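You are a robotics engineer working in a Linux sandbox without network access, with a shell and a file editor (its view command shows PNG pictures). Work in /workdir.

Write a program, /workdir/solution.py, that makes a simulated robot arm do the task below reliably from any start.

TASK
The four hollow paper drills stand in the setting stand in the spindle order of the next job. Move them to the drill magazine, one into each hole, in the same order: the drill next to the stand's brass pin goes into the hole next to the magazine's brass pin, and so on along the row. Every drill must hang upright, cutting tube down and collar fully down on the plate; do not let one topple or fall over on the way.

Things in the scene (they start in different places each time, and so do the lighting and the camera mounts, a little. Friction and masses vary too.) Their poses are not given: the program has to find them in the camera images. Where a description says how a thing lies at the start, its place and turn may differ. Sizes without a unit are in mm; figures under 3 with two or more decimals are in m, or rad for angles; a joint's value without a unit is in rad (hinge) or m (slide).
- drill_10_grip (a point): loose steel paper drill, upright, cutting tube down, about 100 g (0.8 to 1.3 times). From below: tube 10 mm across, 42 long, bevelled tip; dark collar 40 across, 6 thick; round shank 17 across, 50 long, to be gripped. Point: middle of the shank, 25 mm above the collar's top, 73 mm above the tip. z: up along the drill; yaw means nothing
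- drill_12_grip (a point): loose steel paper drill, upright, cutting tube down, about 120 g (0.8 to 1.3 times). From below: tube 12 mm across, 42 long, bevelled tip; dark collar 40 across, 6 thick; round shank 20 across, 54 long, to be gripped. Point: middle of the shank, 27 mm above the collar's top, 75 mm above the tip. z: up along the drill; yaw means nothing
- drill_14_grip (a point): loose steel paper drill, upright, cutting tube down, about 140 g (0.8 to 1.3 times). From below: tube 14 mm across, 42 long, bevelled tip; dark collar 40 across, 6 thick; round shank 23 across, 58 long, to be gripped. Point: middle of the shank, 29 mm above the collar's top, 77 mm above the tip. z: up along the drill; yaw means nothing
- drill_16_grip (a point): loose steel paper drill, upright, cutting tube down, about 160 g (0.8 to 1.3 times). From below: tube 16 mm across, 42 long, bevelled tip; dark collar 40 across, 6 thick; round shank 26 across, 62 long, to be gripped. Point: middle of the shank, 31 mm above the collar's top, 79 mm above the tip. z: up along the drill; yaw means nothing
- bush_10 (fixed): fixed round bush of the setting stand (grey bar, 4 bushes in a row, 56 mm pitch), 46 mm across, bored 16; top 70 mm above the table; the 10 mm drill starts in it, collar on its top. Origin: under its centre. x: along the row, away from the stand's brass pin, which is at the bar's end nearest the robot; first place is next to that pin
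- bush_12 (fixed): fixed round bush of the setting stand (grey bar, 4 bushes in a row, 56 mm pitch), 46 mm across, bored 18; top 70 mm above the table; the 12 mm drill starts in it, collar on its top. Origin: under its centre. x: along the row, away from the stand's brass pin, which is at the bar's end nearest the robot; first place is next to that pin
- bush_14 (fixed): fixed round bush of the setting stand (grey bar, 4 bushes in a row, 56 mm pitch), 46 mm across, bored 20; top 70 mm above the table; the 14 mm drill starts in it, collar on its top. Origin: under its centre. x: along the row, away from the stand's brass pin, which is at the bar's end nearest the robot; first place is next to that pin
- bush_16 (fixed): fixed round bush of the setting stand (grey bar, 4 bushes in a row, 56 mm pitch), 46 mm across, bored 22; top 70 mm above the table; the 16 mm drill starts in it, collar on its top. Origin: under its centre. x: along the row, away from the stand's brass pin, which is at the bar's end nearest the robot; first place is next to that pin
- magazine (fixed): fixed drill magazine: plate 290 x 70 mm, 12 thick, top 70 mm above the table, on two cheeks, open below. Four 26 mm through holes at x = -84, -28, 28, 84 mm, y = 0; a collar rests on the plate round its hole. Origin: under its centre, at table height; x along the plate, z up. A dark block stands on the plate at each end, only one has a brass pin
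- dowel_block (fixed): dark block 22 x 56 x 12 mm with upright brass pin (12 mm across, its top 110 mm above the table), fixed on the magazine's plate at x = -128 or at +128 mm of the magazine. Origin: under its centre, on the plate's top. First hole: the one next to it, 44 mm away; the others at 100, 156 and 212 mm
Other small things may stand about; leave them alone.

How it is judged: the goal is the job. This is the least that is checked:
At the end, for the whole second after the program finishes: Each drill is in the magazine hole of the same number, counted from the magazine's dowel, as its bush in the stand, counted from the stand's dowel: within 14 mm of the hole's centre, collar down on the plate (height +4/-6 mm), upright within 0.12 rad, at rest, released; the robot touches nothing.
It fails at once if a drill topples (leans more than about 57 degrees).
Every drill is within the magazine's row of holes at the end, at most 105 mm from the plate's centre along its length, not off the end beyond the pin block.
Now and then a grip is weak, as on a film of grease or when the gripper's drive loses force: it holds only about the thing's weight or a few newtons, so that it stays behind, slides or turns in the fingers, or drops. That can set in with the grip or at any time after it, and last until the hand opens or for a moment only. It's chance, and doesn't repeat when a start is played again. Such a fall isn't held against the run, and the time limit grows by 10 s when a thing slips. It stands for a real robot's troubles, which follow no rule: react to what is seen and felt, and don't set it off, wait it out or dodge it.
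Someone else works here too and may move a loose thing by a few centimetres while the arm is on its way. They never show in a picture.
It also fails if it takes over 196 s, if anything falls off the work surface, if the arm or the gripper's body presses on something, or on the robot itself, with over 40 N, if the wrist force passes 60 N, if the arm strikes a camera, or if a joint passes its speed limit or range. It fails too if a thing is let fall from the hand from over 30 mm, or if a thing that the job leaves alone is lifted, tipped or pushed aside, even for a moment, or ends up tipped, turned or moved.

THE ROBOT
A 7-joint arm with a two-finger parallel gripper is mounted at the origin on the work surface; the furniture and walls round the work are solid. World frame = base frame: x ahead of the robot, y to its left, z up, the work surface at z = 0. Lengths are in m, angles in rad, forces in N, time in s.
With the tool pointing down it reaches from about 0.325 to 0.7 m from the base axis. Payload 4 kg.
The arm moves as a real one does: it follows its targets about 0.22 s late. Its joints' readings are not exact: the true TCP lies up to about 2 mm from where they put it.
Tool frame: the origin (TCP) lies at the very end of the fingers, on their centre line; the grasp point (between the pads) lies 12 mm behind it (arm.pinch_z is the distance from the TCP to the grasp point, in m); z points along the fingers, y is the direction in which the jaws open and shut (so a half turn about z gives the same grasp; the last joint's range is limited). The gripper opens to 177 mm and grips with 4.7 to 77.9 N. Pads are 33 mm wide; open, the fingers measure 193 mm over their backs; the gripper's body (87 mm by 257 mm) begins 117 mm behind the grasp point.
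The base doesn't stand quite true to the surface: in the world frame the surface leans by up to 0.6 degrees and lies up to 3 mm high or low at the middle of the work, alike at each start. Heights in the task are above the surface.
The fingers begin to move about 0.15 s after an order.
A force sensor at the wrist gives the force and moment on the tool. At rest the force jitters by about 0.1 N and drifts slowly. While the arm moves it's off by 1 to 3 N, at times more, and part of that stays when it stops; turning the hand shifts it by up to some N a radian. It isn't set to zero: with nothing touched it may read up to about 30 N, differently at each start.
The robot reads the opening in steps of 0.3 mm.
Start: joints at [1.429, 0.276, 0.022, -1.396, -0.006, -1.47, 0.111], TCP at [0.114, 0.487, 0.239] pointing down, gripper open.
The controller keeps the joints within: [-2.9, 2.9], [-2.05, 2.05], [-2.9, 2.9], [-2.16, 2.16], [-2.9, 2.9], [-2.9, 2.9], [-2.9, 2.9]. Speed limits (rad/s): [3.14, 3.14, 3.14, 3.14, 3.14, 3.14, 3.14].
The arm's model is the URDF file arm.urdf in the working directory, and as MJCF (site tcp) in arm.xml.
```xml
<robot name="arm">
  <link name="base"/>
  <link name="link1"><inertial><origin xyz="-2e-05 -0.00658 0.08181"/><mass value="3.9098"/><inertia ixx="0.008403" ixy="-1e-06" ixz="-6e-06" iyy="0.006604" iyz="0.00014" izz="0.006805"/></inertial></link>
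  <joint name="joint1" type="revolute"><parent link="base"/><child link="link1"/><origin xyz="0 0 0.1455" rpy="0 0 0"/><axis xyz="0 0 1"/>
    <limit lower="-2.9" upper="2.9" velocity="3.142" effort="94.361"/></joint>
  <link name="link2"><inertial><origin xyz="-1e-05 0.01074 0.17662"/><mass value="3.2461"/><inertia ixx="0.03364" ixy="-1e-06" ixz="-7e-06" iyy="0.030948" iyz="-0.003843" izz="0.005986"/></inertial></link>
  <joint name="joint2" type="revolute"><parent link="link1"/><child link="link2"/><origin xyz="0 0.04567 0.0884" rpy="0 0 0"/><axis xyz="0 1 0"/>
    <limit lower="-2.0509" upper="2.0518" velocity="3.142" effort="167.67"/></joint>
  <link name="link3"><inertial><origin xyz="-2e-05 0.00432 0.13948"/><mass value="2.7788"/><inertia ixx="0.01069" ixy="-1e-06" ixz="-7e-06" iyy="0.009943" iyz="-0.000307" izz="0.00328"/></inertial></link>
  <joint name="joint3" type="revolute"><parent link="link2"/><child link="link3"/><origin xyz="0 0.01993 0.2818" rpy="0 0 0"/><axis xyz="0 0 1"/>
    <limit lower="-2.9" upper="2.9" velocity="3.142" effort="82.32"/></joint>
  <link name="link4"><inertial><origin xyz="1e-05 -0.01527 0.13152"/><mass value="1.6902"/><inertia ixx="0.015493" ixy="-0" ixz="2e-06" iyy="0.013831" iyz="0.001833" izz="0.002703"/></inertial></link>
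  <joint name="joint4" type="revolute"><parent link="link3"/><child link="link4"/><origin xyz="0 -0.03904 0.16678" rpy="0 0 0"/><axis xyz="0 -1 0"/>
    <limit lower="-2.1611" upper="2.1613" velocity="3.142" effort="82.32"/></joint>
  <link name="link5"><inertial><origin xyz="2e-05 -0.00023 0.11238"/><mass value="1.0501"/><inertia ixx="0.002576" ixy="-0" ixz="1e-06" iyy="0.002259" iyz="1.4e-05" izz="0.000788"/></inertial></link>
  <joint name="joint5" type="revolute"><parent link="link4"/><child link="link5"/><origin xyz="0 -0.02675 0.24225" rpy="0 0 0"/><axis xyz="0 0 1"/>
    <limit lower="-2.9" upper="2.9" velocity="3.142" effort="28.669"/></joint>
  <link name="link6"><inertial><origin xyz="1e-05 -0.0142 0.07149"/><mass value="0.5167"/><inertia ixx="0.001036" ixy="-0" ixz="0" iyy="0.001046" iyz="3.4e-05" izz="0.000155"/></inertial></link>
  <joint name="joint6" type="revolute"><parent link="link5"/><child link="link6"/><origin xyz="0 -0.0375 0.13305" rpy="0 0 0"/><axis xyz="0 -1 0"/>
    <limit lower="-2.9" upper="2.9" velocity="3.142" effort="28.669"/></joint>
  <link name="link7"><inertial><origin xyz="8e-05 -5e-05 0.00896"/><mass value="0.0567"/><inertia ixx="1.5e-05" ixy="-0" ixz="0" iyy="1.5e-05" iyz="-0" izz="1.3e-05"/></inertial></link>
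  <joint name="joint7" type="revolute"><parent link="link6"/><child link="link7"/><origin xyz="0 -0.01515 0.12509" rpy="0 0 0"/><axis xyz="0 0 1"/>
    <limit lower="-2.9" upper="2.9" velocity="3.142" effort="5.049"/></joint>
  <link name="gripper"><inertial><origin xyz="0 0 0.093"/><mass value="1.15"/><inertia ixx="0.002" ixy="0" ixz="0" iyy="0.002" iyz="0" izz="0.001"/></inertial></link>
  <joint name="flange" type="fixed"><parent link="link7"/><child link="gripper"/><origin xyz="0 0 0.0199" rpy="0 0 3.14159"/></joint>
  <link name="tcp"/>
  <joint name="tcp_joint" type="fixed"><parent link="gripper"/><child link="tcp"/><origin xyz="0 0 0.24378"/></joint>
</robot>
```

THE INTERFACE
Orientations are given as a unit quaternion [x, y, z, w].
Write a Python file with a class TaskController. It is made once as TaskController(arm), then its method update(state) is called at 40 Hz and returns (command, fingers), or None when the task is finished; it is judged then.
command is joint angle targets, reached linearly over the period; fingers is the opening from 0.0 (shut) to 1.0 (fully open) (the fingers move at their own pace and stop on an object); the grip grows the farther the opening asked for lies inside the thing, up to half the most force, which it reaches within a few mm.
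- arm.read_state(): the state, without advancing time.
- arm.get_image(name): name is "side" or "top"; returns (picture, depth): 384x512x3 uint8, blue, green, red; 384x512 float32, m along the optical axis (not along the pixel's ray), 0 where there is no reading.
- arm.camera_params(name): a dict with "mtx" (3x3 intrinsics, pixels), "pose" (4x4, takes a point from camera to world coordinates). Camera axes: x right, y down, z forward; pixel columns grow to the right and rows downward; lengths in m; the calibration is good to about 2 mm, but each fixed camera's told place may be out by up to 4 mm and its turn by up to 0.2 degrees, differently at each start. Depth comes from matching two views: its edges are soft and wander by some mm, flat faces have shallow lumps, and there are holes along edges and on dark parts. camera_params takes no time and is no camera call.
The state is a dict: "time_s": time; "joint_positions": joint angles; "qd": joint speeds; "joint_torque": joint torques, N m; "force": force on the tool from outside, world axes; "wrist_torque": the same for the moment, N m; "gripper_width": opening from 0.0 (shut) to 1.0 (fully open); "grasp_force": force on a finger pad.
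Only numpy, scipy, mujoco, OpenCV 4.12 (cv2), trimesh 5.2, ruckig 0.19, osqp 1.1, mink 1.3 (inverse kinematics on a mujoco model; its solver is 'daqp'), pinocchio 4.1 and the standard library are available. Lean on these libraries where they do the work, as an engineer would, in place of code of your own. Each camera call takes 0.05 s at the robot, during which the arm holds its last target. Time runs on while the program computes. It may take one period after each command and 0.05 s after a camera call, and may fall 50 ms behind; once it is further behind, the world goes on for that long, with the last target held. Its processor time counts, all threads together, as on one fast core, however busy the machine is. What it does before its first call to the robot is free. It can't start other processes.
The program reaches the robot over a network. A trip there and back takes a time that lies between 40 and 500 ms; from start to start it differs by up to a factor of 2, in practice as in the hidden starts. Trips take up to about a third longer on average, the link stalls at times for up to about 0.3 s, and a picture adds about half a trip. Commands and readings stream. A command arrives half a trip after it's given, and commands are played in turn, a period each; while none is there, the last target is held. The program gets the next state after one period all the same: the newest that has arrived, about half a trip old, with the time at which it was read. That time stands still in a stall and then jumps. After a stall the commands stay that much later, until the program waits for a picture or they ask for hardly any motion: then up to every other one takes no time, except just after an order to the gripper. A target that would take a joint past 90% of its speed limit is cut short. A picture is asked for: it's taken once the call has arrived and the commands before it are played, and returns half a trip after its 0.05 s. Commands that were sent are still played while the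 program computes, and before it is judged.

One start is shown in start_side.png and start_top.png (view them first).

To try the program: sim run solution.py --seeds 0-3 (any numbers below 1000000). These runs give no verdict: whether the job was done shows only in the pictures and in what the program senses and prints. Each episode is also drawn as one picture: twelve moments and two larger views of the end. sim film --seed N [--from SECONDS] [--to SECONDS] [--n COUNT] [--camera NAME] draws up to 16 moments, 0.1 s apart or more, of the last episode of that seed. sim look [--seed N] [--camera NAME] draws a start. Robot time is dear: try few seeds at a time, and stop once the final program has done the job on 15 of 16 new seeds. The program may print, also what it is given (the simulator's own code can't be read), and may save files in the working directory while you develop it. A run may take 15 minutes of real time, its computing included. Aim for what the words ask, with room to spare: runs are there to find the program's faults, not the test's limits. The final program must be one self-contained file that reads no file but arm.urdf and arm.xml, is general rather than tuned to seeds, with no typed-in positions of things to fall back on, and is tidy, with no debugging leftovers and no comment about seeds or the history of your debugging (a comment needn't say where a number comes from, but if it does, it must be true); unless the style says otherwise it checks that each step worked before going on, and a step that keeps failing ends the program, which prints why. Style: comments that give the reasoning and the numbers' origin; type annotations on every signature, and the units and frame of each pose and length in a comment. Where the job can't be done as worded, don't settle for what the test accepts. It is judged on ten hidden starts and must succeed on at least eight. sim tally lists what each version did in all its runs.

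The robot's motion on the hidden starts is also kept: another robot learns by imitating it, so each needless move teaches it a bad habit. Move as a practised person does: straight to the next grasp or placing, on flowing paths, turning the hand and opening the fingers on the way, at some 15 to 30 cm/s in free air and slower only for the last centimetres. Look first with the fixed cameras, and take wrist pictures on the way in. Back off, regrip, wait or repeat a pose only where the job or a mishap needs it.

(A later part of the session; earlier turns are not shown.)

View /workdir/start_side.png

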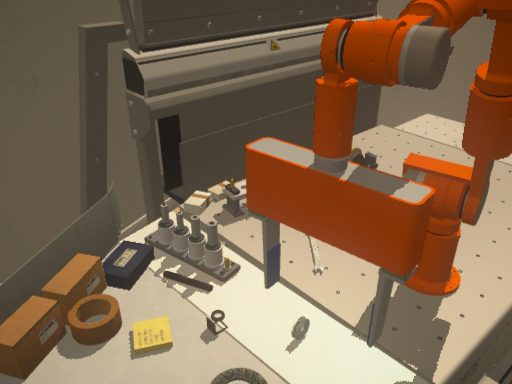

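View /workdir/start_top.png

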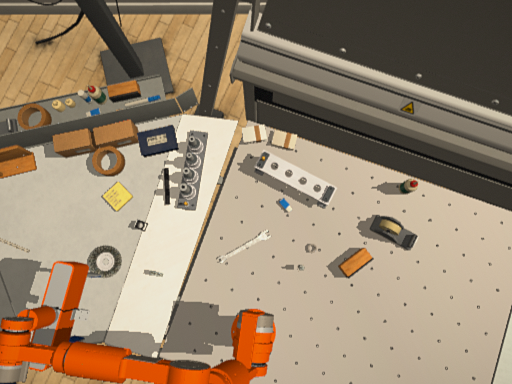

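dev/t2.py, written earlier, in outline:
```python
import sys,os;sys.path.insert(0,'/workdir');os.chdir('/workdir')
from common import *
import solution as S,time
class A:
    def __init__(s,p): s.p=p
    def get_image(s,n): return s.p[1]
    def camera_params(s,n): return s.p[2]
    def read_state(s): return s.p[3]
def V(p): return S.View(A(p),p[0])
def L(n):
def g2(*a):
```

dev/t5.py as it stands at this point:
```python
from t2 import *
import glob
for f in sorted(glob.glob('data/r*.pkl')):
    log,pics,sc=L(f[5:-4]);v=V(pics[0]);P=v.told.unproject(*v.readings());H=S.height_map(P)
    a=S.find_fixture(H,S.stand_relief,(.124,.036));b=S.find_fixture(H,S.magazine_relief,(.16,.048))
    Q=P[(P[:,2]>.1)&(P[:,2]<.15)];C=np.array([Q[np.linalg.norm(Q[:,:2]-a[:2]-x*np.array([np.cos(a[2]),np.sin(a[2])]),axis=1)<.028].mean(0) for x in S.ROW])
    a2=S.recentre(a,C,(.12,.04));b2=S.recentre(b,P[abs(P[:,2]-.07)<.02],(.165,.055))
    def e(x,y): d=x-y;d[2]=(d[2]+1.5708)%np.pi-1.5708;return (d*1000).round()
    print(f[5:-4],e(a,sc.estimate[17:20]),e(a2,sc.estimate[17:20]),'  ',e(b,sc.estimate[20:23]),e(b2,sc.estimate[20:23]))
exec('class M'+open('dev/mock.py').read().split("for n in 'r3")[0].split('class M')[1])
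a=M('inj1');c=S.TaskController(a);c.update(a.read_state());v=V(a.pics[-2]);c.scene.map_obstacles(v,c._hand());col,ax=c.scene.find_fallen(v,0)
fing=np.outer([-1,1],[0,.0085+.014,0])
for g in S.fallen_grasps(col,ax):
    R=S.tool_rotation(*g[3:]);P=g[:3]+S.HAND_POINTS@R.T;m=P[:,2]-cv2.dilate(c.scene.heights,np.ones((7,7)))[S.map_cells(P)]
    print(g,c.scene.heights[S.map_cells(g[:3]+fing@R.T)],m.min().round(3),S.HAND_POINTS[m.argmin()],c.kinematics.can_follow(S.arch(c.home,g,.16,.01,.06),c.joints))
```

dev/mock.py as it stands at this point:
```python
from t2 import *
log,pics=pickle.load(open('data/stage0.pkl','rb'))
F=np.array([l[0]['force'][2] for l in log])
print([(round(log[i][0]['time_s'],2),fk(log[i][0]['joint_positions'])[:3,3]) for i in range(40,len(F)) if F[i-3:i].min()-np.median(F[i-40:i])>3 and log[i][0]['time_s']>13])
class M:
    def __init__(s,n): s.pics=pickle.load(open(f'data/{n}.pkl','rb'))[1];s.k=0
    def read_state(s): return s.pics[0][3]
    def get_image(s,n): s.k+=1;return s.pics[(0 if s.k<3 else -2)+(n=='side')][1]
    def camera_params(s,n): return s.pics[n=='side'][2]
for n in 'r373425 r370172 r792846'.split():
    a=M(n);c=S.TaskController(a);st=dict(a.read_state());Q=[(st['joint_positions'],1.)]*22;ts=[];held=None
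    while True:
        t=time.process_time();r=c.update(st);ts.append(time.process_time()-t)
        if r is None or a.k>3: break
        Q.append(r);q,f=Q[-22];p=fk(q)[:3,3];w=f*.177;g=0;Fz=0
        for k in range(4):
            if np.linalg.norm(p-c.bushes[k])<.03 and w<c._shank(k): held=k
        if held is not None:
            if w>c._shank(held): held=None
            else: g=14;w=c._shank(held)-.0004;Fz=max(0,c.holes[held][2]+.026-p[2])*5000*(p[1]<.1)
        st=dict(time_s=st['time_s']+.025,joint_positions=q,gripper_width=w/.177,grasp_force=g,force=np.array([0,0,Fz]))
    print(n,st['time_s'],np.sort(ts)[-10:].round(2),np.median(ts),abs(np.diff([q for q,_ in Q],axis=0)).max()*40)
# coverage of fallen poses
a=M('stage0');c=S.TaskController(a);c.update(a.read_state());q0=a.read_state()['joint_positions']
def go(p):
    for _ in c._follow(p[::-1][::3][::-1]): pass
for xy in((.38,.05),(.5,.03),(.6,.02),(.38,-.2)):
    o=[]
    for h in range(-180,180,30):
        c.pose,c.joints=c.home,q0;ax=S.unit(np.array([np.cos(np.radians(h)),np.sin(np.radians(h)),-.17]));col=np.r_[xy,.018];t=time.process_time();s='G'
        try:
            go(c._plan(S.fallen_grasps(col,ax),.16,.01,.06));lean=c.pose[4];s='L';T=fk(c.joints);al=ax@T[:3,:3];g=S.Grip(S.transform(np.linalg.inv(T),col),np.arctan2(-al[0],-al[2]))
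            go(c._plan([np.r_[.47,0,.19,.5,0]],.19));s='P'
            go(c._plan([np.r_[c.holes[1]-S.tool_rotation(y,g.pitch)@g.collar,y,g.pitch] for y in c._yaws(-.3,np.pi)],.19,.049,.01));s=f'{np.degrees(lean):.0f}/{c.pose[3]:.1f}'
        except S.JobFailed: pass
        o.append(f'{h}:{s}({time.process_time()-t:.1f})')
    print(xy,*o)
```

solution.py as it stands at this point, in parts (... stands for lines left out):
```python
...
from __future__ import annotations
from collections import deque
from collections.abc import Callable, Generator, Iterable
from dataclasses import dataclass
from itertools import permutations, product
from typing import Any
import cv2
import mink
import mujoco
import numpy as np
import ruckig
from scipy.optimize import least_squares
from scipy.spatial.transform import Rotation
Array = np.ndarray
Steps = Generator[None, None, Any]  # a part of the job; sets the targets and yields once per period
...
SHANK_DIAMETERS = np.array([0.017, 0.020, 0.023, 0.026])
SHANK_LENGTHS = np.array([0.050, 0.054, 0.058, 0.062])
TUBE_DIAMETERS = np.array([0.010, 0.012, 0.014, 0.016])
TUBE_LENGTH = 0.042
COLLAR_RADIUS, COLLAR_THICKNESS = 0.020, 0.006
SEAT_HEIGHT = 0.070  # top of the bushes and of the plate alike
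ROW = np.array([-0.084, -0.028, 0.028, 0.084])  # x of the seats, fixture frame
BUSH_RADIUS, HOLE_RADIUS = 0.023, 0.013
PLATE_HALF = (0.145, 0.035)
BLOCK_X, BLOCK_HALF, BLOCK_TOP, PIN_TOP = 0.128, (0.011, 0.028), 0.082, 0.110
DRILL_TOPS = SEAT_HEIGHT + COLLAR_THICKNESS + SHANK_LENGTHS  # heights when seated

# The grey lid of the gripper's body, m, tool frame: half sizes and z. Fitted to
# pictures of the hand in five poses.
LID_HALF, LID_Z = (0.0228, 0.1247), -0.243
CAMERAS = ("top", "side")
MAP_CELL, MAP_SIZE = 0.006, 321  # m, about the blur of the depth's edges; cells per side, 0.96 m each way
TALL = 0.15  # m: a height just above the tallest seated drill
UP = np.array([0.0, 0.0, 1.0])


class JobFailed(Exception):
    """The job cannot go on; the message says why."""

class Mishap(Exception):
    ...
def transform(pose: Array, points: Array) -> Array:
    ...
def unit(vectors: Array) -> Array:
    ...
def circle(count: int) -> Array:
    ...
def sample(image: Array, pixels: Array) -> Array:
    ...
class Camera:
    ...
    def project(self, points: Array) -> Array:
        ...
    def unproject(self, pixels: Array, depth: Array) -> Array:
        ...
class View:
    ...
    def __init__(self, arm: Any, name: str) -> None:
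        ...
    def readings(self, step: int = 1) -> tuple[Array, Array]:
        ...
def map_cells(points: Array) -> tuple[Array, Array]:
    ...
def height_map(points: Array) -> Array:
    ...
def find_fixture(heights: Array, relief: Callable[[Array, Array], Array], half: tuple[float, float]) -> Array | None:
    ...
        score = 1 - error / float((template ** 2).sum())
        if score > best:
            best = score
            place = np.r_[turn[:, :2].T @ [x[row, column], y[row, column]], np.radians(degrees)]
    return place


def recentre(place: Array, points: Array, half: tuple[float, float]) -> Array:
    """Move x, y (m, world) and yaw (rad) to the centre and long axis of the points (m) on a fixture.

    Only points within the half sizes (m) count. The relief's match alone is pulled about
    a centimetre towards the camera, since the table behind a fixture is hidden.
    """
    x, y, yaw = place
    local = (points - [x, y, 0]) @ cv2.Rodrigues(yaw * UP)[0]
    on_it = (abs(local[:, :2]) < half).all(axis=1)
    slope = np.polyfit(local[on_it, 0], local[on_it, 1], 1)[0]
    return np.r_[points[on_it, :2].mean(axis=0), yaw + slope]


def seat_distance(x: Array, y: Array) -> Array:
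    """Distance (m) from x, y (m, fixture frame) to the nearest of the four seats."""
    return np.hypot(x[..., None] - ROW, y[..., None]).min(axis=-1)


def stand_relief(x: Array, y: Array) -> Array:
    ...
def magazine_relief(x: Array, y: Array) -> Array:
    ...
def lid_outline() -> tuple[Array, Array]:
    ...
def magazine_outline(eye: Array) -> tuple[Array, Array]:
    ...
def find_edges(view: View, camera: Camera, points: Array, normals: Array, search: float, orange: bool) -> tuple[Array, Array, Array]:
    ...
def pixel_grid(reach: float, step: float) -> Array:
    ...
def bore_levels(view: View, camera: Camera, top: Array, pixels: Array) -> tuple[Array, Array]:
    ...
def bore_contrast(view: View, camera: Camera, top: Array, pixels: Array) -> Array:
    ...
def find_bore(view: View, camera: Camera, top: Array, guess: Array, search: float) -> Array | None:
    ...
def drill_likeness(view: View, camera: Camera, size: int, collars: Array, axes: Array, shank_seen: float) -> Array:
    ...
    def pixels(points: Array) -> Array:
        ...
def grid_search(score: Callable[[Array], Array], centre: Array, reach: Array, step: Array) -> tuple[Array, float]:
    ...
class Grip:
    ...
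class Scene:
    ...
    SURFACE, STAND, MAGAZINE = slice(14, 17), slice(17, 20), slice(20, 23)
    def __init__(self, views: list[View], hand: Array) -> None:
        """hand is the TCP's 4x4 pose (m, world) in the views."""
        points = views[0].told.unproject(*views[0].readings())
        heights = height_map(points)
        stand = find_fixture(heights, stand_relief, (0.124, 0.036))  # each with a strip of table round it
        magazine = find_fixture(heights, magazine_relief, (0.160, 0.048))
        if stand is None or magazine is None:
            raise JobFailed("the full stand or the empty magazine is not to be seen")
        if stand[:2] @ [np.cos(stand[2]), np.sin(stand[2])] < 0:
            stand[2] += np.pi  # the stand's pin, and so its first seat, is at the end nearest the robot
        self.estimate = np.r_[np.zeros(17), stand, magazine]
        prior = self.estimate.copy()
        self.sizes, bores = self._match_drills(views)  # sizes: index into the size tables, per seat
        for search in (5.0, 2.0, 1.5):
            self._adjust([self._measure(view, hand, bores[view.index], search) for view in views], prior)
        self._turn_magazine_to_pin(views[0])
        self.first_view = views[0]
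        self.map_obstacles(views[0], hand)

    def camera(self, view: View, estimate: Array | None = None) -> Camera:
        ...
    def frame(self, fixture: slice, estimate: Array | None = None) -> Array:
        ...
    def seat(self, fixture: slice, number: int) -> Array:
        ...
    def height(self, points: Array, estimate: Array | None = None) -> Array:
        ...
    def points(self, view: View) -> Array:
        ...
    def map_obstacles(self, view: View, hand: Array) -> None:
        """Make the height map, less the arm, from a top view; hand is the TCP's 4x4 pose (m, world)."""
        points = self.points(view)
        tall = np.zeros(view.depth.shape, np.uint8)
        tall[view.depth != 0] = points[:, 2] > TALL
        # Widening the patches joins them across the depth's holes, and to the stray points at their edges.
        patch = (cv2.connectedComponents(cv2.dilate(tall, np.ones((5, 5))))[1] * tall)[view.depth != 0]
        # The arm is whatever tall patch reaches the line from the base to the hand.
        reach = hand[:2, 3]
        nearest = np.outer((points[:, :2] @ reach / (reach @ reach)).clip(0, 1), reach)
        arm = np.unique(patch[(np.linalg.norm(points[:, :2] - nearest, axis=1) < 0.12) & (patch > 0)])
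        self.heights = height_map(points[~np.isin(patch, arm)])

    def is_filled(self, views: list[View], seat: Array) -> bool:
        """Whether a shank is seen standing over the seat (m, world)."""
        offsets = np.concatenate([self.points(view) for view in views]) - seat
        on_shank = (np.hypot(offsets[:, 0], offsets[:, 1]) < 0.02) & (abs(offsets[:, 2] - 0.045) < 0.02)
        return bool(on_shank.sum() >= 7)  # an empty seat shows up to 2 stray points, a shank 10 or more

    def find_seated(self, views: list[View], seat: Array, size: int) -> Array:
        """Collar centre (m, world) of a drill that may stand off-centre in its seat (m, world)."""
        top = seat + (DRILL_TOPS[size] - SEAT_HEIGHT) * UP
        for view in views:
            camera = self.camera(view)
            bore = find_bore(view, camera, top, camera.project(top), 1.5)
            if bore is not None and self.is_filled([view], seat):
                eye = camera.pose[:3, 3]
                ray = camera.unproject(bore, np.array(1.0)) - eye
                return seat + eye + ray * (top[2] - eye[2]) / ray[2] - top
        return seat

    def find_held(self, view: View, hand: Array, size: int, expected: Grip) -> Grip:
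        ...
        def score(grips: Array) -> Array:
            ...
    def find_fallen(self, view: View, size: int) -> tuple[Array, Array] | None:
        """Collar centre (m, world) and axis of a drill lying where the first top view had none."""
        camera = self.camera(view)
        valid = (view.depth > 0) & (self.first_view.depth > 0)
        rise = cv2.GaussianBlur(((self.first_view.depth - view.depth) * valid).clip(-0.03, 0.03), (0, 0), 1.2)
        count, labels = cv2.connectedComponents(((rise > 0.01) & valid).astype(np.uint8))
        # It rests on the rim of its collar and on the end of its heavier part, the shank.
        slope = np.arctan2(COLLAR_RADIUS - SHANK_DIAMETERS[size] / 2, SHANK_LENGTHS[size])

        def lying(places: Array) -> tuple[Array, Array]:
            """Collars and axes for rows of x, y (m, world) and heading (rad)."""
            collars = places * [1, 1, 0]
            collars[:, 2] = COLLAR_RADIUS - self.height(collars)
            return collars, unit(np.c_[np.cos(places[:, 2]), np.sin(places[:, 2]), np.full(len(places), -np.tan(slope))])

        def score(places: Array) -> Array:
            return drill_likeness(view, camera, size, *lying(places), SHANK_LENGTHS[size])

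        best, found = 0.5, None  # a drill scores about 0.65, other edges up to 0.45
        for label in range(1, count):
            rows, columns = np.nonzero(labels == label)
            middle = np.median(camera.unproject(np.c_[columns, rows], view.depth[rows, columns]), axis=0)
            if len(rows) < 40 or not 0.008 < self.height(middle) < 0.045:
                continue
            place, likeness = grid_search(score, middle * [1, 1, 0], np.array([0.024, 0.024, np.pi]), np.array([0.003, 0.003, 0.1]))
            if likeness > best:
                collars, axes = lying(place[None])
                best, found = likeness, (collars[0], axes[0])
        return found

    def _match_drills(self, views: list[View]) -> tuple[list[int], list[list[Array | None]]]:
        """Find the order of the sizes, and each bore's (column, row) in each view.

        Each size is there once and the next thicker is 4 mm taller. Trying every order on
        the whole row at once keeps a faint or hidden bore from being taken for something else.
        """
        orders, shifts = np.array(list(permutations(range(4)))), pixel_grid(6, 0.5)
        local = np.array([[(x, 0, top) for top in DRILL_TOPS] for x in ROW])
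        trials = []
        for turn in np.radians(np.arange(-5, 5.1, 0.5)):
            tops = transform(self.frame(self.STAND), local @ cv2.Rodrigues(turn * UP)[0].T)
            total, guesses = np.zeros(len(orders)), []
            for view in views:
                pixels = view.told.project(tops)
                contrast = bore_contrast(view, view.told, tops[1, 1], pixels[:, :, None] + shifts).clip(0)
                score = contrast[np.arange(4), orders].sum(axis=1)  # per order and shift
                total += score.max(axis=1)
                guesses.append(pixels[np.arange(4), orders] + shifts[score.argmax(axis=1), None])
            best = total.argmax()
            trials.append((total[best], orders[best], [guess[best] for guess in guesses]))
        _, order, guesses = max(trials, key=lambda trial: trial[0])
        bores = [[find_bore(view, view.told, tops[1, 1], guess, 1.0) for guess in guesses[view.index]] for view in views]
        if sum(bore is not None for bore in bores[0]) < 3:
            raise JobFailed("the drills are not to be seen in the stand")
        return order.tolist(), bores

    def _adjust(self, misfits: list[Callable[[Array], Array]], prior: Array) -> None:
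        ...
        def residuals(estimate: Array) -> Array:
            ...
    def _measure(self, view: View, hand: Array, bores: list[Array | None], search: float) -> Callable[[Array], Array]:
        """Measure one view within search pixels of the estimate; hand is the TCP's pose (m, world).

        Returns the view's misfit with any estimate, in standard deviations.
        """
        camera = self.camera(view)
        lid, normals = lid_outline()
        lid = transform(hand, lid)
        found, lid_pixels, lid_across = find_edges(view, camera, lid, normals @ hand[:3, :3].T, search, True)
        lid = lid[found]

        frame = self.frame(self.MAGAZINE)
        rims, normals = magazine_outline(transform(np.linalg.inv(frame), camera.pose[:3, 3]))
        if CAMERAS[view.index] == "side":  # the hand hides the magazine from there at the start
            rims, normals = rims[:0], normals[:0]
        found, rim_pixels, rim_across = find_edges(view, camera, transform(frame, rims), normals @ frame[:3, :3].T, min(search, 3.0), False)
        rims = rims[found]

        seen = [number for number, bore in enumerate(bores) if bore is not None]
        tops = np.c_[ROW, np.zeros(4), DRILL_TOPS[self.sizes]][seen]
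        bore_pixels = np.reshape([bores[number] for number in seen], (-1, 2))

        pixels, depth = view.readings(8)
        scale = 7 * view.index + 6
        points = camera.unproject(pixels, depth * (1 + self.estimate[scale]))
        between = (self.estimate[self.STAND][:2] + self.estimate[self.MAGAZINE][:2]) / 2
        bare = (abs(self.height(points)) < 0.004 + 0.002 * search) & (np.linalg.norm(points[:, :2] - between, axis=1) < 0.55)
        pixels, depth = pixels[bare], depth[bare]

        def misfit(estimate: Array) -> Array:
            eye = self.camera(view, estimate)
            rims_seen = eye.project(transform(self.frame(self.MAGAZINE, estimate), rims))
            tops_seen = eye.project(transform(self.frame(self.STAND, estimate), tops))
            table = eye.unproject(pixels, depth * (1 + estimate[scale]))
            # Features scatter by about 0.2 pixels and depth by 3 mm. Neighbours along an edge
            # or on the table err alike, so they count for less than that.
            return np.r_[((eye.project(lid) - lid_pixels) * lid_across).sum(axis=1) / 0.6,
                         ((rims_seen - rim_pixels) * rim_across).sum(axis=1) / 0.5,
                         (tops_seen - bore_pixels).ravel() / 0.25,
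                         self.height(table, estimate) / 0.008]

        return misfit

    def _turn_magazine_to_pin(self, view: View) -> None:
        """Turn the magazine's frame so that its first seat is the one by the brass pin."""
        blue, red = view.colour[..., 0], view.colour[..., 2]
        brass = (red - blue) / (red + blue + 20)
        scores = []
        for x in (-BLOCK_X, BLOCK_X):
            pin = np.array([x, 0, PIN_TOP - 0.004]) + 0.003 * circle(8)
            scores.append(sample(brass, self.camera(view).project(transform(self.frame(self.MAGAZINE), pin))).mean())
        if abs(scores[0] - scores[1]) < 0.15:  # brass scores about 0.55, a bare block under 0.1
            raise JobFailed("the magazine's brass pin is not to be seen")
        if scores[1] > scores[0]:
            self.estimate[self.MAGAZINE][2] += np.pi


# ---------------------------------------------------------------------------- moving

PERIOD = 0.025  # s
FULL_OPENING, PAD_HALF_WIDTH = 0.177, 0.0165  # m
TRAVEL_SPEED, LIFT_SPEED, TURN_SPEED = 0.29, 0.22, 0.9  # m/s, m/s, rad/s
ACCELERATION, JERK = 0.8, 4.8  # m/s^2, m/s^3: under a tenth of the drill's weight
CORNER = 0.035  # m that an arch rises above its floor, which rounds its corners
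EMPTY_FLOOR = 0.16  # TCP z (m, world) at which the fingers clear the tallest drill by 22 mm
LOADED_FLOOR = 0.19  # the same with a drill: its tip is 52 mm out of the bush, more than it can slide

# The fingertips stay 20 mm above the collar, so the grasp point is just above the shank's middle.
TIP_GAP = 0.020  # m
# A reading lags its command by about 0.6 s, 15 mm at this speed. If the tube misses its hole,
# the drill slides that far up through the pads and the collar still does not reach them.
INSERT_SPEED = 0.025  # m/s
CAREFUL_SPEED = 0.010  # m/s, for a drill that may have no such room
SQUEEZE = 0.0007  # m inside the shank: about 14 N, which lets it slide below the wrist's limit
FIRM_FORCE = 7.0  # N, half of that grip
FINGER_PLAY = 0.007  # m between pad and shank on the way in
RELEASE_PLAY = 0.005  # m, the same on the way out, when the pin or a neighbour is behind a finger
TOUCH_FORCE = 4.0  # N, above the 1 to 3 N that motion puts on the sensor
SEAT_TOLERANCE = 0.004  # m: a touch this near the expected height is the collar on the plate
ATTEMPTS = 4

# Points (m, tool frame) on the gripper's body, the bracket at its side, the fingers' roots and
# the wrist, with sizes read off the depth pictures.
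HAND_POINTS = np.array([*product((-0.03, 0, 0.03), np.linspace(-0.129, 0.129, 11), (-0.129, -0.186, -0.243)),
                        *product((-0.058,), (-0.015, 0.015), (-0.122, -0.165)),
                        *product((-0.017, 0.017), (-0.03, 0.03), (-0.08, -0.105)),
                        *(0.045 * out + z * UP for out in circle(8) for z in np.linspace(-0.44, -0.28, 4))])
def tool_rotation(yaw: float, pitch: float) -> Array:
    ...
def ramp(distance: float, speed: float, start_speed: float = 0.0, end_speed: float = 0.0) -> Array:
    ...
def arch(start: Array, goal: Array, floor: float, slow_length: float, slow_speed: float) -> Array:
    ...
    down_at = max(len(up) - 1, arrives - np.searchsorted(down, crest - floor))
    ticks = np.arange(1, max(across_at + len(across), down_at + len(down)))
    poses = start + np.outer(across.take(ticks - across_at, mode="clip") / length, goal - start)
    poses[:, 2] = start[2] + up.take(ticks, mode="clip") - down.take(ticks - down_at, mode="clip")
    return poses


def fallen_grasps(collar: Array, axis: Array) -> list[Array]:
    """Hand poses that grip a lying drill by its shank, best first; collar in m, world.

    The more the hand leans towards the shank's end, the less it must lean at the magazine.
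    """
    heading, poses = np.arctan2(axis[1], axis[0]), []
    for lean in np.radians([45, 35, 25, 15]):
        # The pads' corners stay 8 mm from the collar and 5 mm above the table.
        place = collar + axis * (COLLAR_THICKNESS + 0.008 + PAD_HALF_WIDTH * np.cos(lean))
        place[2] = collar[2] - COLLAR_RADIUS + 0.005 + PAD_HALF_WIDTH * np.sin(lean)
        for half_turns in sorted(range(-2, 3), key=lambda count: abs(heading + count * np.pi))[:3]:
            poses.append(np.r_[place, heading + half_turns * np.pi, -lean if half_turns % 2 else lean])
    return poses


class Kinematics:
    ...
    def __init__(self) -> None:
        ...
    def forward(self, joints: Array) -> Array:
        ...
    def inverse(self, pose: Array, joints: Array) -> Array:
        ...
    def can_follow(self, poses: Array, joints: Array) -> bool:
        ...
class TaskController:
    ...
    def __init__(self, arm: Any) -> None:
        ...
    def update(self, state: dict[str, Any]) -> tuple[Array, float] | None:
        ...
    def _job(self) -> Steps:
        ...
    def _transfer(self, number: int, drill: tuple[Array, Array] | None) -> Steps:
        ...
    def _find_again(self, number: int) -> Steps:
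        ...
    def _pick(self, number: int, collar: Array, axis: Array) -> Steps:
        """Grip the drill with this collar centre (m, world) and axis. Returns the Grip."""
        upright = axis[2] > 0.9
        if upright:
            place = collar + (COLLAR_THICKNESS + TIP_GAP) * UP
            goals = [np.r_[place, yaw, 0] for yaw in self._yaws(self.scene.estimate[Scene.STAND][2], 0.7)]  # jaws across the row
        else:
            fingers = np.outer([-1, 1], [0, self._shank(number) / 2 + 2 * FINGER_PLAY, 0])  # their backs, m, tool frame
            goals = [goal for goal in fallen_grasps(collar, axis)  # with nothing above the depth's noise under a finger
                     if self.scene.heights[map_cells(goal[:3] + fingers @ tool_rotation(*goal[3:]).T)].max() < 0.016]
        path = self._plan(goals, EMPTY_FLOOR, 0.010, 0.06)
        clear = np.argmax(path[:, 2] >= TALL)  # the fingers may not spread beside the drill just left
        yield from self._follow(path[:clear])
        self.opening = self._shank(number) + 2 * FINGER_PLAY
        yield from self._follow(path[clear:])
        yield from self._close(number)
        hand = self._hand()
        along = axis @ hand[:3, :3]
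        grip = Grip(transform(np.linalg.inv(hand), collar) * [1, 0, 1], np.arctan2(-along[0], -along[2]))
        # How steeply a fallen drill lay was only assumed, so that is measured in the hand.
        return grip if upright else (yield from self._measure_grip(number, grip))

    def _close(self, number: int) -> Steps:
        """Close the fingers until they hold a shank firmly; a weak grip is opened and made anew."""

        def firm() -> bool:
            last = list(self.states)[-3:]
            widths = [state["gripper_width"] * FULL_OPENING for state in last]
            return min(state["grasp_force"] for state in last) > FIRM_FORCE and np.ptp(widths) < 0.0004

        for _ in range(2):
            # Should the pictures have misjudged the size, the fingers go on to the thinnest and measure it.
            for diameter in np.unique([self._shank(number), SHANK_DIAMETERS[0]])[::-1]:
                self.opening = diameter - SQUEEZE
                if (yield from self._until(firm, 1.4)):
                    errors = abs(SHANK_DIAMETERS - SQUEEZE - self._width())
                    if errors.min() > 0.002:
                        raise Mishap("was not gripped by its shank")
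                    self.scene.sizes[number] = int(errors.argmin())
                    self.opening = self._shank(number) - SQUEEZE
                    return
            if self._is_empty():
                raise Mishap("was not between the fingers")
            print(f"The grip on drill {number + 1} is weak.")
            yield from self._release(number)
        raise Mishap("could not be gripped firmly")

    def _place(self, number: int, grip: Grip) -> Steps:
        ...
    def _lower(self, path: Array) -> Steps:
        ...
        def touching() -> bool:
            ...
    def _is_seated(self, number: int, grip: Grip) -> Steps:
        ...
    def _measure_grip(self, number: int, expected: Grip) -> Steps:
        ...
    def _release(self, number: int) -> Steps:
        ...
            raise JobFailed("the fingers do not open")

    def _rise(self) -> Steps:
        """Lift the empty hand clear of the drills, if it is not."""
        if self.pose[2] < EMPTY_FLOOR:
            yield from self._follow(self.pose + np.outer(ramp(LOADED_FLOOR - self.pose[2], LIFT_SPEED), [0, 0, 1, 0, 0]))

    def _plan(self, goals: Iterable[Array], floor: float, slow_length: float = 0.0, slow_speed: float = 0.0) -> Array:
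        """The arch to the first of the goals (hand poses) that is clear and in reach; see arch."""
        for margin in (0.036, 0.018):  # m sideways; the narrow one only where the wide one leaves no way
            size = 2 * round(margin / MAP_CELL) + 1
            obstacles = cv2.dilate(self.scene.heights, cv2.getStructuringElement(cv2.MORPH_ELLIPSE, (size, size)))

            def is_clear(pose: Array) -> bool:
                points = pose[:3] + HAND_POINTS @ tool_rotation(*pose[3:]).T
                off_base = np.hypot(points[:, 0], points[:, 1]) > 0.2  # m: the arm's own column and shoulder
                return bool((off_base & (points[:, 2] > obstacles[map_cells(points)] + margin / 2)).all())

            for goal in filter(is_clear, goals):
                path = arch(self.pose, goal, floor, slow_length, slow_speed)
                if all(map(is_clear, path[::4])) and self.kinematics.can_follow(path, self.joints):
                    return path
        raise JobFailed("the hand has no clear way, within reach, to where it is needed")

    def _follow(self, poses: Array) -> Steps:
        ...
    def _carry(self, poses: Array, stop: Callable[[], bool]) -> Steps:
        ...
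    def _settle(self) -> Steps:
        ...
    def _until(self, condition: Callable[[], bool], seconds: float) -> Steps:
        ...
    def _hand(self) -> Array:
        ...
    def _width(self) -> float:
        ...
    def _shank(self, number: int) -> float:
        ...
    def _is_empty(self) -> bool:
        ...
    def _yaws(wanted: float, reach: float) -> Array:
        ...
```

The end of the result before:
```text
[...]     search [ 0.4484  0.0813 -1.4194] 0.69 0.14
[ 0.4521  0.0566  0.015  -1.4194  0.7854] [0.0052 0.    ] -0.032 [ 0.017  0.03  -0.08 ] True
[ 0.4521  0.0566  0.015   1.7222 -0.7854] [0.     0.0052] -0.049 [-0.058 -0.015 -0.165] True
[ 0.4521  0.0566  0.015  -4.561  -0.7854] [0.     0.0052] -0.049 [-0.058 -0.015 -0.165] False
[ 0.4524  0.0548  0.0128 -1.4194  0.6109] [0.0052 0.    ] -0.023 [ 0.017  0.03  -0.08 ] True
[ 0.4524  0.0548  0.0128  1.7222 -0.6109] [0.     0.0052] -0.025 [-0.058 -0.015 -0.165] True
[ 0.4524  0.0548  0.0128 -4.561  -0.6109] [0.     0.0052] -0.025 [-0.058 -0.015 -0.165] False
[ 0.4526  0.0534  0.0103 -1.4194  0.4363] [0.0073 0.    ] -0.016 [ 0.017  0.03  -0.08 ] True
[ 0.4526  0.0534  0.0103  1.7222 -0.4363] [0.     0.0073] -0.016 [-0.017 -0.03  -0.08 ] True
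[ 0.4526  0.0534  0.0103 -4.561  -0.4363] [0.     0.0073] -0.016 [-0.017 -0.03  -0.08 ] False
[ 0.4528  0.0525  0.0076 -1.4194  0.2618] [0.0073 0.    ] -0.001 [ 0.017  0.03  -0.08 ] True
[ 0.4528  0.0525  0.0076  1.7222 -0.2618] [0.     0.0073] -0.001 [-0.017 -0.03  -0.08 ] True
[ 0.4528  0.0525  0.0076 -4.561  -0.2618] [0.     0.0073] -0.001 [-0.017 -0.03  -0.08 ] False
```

```bash
cd /workdir; python - <<'E'
s=open('solution.py').read()
def rep(a,b,new):
    global s
    i=s.index(a);j=s.index(b,i);s=s[:i]+new+s[j:]
def sub(a,b):
    global s
    assert a in s,a
    s=s.replace(a,b)
rep('def recentre','def seat_distance','')
sub("        points = views[0].told.unproject(*views[0].readings())\n        heights = height_map(points)\n","        heights = height_map(views[0].told.unproject(*views[0].readings()))\n")
rep("        self.sizes, bores = self._match","            self._adjust(",'''        # The depth places a fixture only to about a centimetre, so each round measures afresh.
        for search in (5.0, 2.0, 1.5):  # pixels
            self.sizes, bores = self._match_drills(views)  # sizes: index into the size tables, per seat
''')
sub('''                pixels = view.told.project(tops)
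                contrast = bore_contrast(view, view.told,''','''                camera = self.camera(view)
                pixels = camera.project(tops)
                contrast = bore_contrast(view, camera,''')
sub("        rims = rims[found]\n",'''        if found.sum() < len(found) / 2:
            raise JobFailed("the magazine's holes are not where its shape puts them")
        rims = rims[found]
''')
sub('''        self.heights = height_map(points[~np.isin(patch, arm)])
''','''        self.heights = height_map(points[~np.isin(patch, arm)])
        self.mapped_view = view

    def bare_spots(self) -> Array:
        """Points of the surface (m, world), in easy reach, with room for a lying drill all round."""
        y, x = (np.mgrid[:MAP_SIZE, :MAP_SIZE] - MAP_SIZE // 2) * MAP_CELL
        surface = np.stack([x, y, 0 * x], axis=-1)
        surface[..., 2] = -self.height(surface)
        # Flat things show only as edges in the picture; the median takes out the table's screw holes.
        smooth = cv2.medianBlur(self.mapped_view.colour, 5)
        edges = cv2.morphologyEx(smooth, cv2.MORPH_GRADIENT, np.ones((3, 3))).max(axis=2)
        bare = (sample(edges, self.camera(self.mapped_view).project(surface)) < 14) & (self.heights < DEPTH_NOISE)
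        room = cv2.distanceTransform(bare.astype(np.uint8), cv2.DIST_L2, 5) * MAP_CELL
        usable = (room > 0.075) & (abs(np.hypot(x, y) - 0.48) < 0.1) & (x > 0.1)
        return surface[::4, ::4][usable[::4, ::4]]
''')
sub("TALL = 0.15 ","DEPTH_NOISE = 0.016  # m: bare table stays below this in the height map\nTALL = 0.15 ")
rep("def fallen_grasps","        # The pads' corners",'''def fallen_grasps(collar: Array, axis: Array, leans: Iterable[float]) -> list[Array]:
    """Hand poses that grip a lying drill's shank, leaning (rad) towards its end; collar in m, world."""
    heading, poses = np.arctan2(axis[1], axis[0]), []
    for lean in leans:
''')
sub("ATTEMPTS = 4\n","# The more the hand leans (rad) as it grips a lying drill, the less it must lean at the magazine.\nLEANS = (0.8, 0.62, 0.0)\nATTEMPTS = 4\n")
sub("fallen_grasps(collar, axis)  # with nothing above the depth's noise under a finger","fallen_grasps(collar, axis, LEANS)")
sub(".max() < 0.016]",".max() < DEPTH_NOISE]")
rep("        # How steeply a fallen","    def _close",'''        if upright:
            return grip
        if abs(self.pose[4]) < 0.01:
            yield from self._lay_out(collar, axis)
            raise Mishap("had to be laid where there is room to stand it up")
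        # How steeply a fallen drill lay was only assumed, so that is measured in the hand.
        return (yield from self._measure_grip(number, grip))

    def _lay_out(self, collar: Array, axis: Array) -> Steps:
        """Move a lying drill, gripped from straight above, to where the hand has room to lean.

        collar (m, world) and axis tell how it lay when it was gripped.
        """
        spots = sorted(self.scene.bare_spots() + COLLAR_RADIUS * UP, key=lambda spot: np.linalg.norm(spot - collar))
        for spot, turn in product(spots, sorted(np.arange(-3, 3.1, 0.5), key=abs)):
            rotation = cv2.Rodrigues(turn * UP)[0]
            goal = np.r_[spot + rotation @ (self.pose[:3] - collar), self.pose[3] + turn, 0]
            if self._find_path(fallen_grasps(spot, rotation @ axis, LEANS[:1]), EMPTY_FLOOR) is not None:
                path = self._find_path([goal], LOADED_FLOOR, 0.010, INSERT_SPEED)
                if path is not None:
                    yield from self._carry(path, lambda: False)
                    return
        raise JobFailed("there is no bare place on which to turn the fallen drill")

''')
sub('''    def _plan(self, goals: Iterable[Array], floor: float, slow_length: float = 0.0, slow_speed: float = 0.0) -> Array:
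''','''    def _plan(self, goals: list[Array], floor: float, slow_length: float = 0.0, slow_speed: float = 0.0) -> Array:
        """As _find_path, for a move that the job cannot do without."""
        path = self._find_path(goals, floor, slow_length, slow_speed)
        if path is None:
            raise JobFailed("the hand has no clear way, within reach, to where it is needed")
        return path

    def _find_path(self, goals: list[Array], floor: float, slow_length: float = 0.0, slow_speed: float = 0.0) -> Array | None:
''')
sub('''                    return path
        raise JobFailed("the hand has no clear way, within reach, to where it is needed")
''','''                    return path
        return None
''')
sub("*product((-0.017, 0.017), (-0.03, 0.03), (-0.08, -0.105))","*product((-0.017, 0.017), (-0.03, 0.03), (-0.1,))")
sub("about 14 N, which lets it slide below the wrist's limit","about 13 N, at which it slides at 25 N, well below the wrist's limit")
sub("m/s^3: under a tenth of the drill's weight","m/s^3: adds under a tenth to the load on the grip")
open('solution.py','w').write(s)
E
cd dev; cat > t6.py <<'E'
from t2 import *
import glob
exec('class M'+open('dev/mock.py').read().split("for n in 'r3")[0].split('class M')[1])
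for f in sorted(glob.glob('data/r*.pkl')):
    t=time.process_time();a=M(f[5:-4]);c=S.TaskController(a);c.update(a.read_state());t=time.process_time()-t;sc=c.scene;vs=[V(p) for p in a.pics[:2]];o,b=sc._match_drills(vs)
    e=[np.nan if x is None else np.linalg.norm(x-y) for v,bb in zip(vs,b) for x,y in zip(bb,sc.camera(v).project(S.transform(sc.frame(sc.STAND),np.c_[S.ROW,np.zeros(4),S.DRILL_TOPS[sc.sizes]])))]
    c._is_empty=lambda:False;col=np.array([.42,.1,.018]);ax=S.unit(np.array([-1,.2,-.17]));t2=0
    try:
        list(c._follow(c._plan(S.fallen_grasps(col,ax,[0]),.16)));t2=time.process_time();list(c._lay_out(col,ax));t2=time.process_time()-t2;r=c.pose
        list(c._follow(c._plan([np.r_[np.mean(c.bushes+c.holes,0)[:2],.19,.5,0]],.19)))
        ok=[[int(c._find_path([np.r_[h+[0,0,.03],y,p] for y in c._yaws(-.2,np.pi)],.19,.049,.01) is not None) for h in c.holes] for p in(-.95,.95,-1.13,1.13)]
    except S.JobFailed as x: r=x;ok=0
    print(f[5:-4],round(t,2),sc.sizes,np.round(np.max(e),2),len(sc.bare_spots()),r,round(t2,1),ok)
E
OMP_NUM_THREADS=1 python t6.py
```

```text
r131819 1.09 [2, 1, 0, 3] 0.26 12 the hand has no clear way, within reach, to where it is needed 0 0
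r147991 1.07 [3, 2, 0, 1] 0.18 24 [0.4    0.019  0.003  1.3026 0.    ] 0.2 [[1, 1, 1, 1], [1, 1, 1, 1], [1, 1, 1, 1], [1, 1, 1, 1]]
r171851 1.02 [1, 3, 0, 2] 0.23 9 [ 0.2649  0.3313  0.0043 -0.6974  0.    ] 0.2 [[1, 1, 1, 1], [1, 1, 1, 1], [1, 1, 1, 1], [1, 1, 1, 1]]
r370172 1.11 [1, 3, 0, 2] 0.43 51 [0.4    0.019  0.005  1.3026 0.    ] 0.1 [[1, 1, 1, 1], [1, 1, 1, 1], [1, 1, 1, 1], [1, 1, 1, 0]]
r373425 1.12 [0, 2, 1, 3] 0.21 15 [ 0.3073 -0.297   0.0007  0.3026  0.    ] 0.1 [[1, 1, 1, 1], [1, 1, 1, 1], [1, 1, 1, 1], [1, 1, 1, 1]]
r551813 1.11 [1, 0, 2, 3] 0.45 9 [0.4    0.019  0.0012 1.3026 0.    ] 0.2 [[1, 1, 1, 1], [1, 1, 1, 1], [1, 1, 1, 1], [1, 1, 1, 1]]
r556290 1.07 [0, 3, 1, 2] 0.25 17 [0.4    0.019  0.0029 1.3026 0.    ] 0.2 [[1, 1, 1, 1], [1, 1, 1, 1], [1, 1, 1, 1], [1, 1, 1, 1]]
r560461 1.06 [3, 1, 2, 0] 0.3 40 [ 0.421   0.076   0.0022 -1.1974  0.    ] 0.2 [[1, 1, 1, 1], [1, 1, 1, 1], [1, 1, 1, 1], [1, 1, 1, 1]]
r792846 1.02 [3, 0, 2, 1] 0.4 32 [0.4149 0.0187 0.0036 1.8026 0.    ] 0.2 [[1, 1, 1, 1], [1, 1, 1, 1], [1, 1, 1, 1], [1, 1, 1, 1]]
r819469 1.1 [1, 3, 0, 2] 0.34 26 [ 0.4118  0.0778  0.0038 -1.6974  0.    ] 0.1 [[1, 1, 1, 1], [1, 1, 1, 1], [1, 1, 1, 1], [1, 1, 1, 1]]
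r821145 1.08 [3, 0, 1, 2] 0.42 2 the hand has no clear way, within reach, to where it is needed 0 0
r926312 1.07 [2, 1, 3, 0] nan 9 [ 0.397   0.076   0.0024 -1.1974  0.    ] 0.1 [[1, 1, 1, 1], [1, 1, 1, 1], [1, 1, 1, 1], [1, 1, 1, 1]]
```

```bash
cd /workdir; sed -i 's/usable = (room > 0.075) \(.*\)$/usable = (room > 0.07) \1  # the longest drill ends 68 mm from its collar/' solution.py; (cat solution.py; sed "s/__FAULTS__/['drop',None,None,'drop']/" dev/inject.py; cat dev/wrap.py) > dev/try.py; sim run dev/try.py --seeds 0-1; sim tally | tail -3
```

```text
seed 0: ran (109.54 s, 2.73 s of it while the program computed)
  peaks (forces smoothed over 0.04 s; joint_speed as a share of its limit): {'wrist_N': 7.41, 'joint_speed': 0.68}
  printed:
    pick 1 drop [0.3578 0.2941 0.0691] [0. 0. 1.] 0.0
    log r147991
    Drill 1 slipped out of the fingers; looking for it.
    pick 1 None [0.4127 0.0449 0.018 ] [ 0.3  -0.95 -0.11] 13.8417
      expected Grip(collar=array([-0.01934869,  0.        ,  0.01619445]), pitch=np.float64(-0.8828171353507556)) seen Grip(collar=array([-0.01868202,  0.        ,  0.01463889]), pitch=np.float64(-0.7972615797951993))
    pick 2 None [0.4084 0.2701 0.0691] [0. 0. 1.] 32.8583
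    pick 3 None [0.459  0.2462 0.0691] [0. 0. 1.] 43.5
    pick 4 drop [0.5096 0.2222 0.0692] [0. 0. 1.] 53.6917
    Drill 4 slipped out of the fingers; looking for it.
    pick 4 None [5.304e-01 4.000e-04 1.810e-02] [ 0.12 -0.98 -0.18] 65.5583
    Drill 4 had to be laid where there is room to stand it up; looking for it.
    pick 4 None [ 0.4278 -0.0023  0.0178] [-0.36 -0.92 -0.18] 84.2583
      expected Grip(collar=array([-0.0251967 ,  0.        ,  0.01188054]), pitch=np.float64(-1.1341001136509383)) seen Grip(collar=array([-0.0251967 ,  0.        ,  0.01188054]), pitch=np.float64(-1.1107667803176042))
    All four drills hang in the magazine.
seed 1: ran (31.04 s, 1.62 s of it while the program computed)
  peaks (forces smoothed over 0.04 s; joint_speed as a share of its limit): {'wrist_N': 5.94, 'joint_speed': 0.28}
  printed:
    pick 4 drop [0.6017 0.2496 0.0698] [0. 0. 1.] 0.0
    log r373425
    Drill 4 slipped out of the fingers; looking for it.
    pick 4 None [0.5408 0.0366 0.0182] [-0.37 -0.92 -0.11] 15.1583
    Drill 4 had to be laid where there is room to stand it up; looking for it.
    Stopped: the hand has no clear way, within reach, to where it is needed.
seed 0 drawn, picture: /workdir/pics/film_32_0.png
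seed 1 drawn, picture: /workdir/pics/film_32_1.png
2 run
version 8, dev/try.py: 1 runs, on seeds 1; peak wrist force 27 N, highest fall 111 mm, largest shift of a thing to be left alone 0 mm
version 9, dev/try.py: 2 runs, on seeds 0-1; peak wrist force 7 N, highest fall 132 mm, largest shift of a thing to be left alone 0 mm
The program as it stands hasn't run.
```

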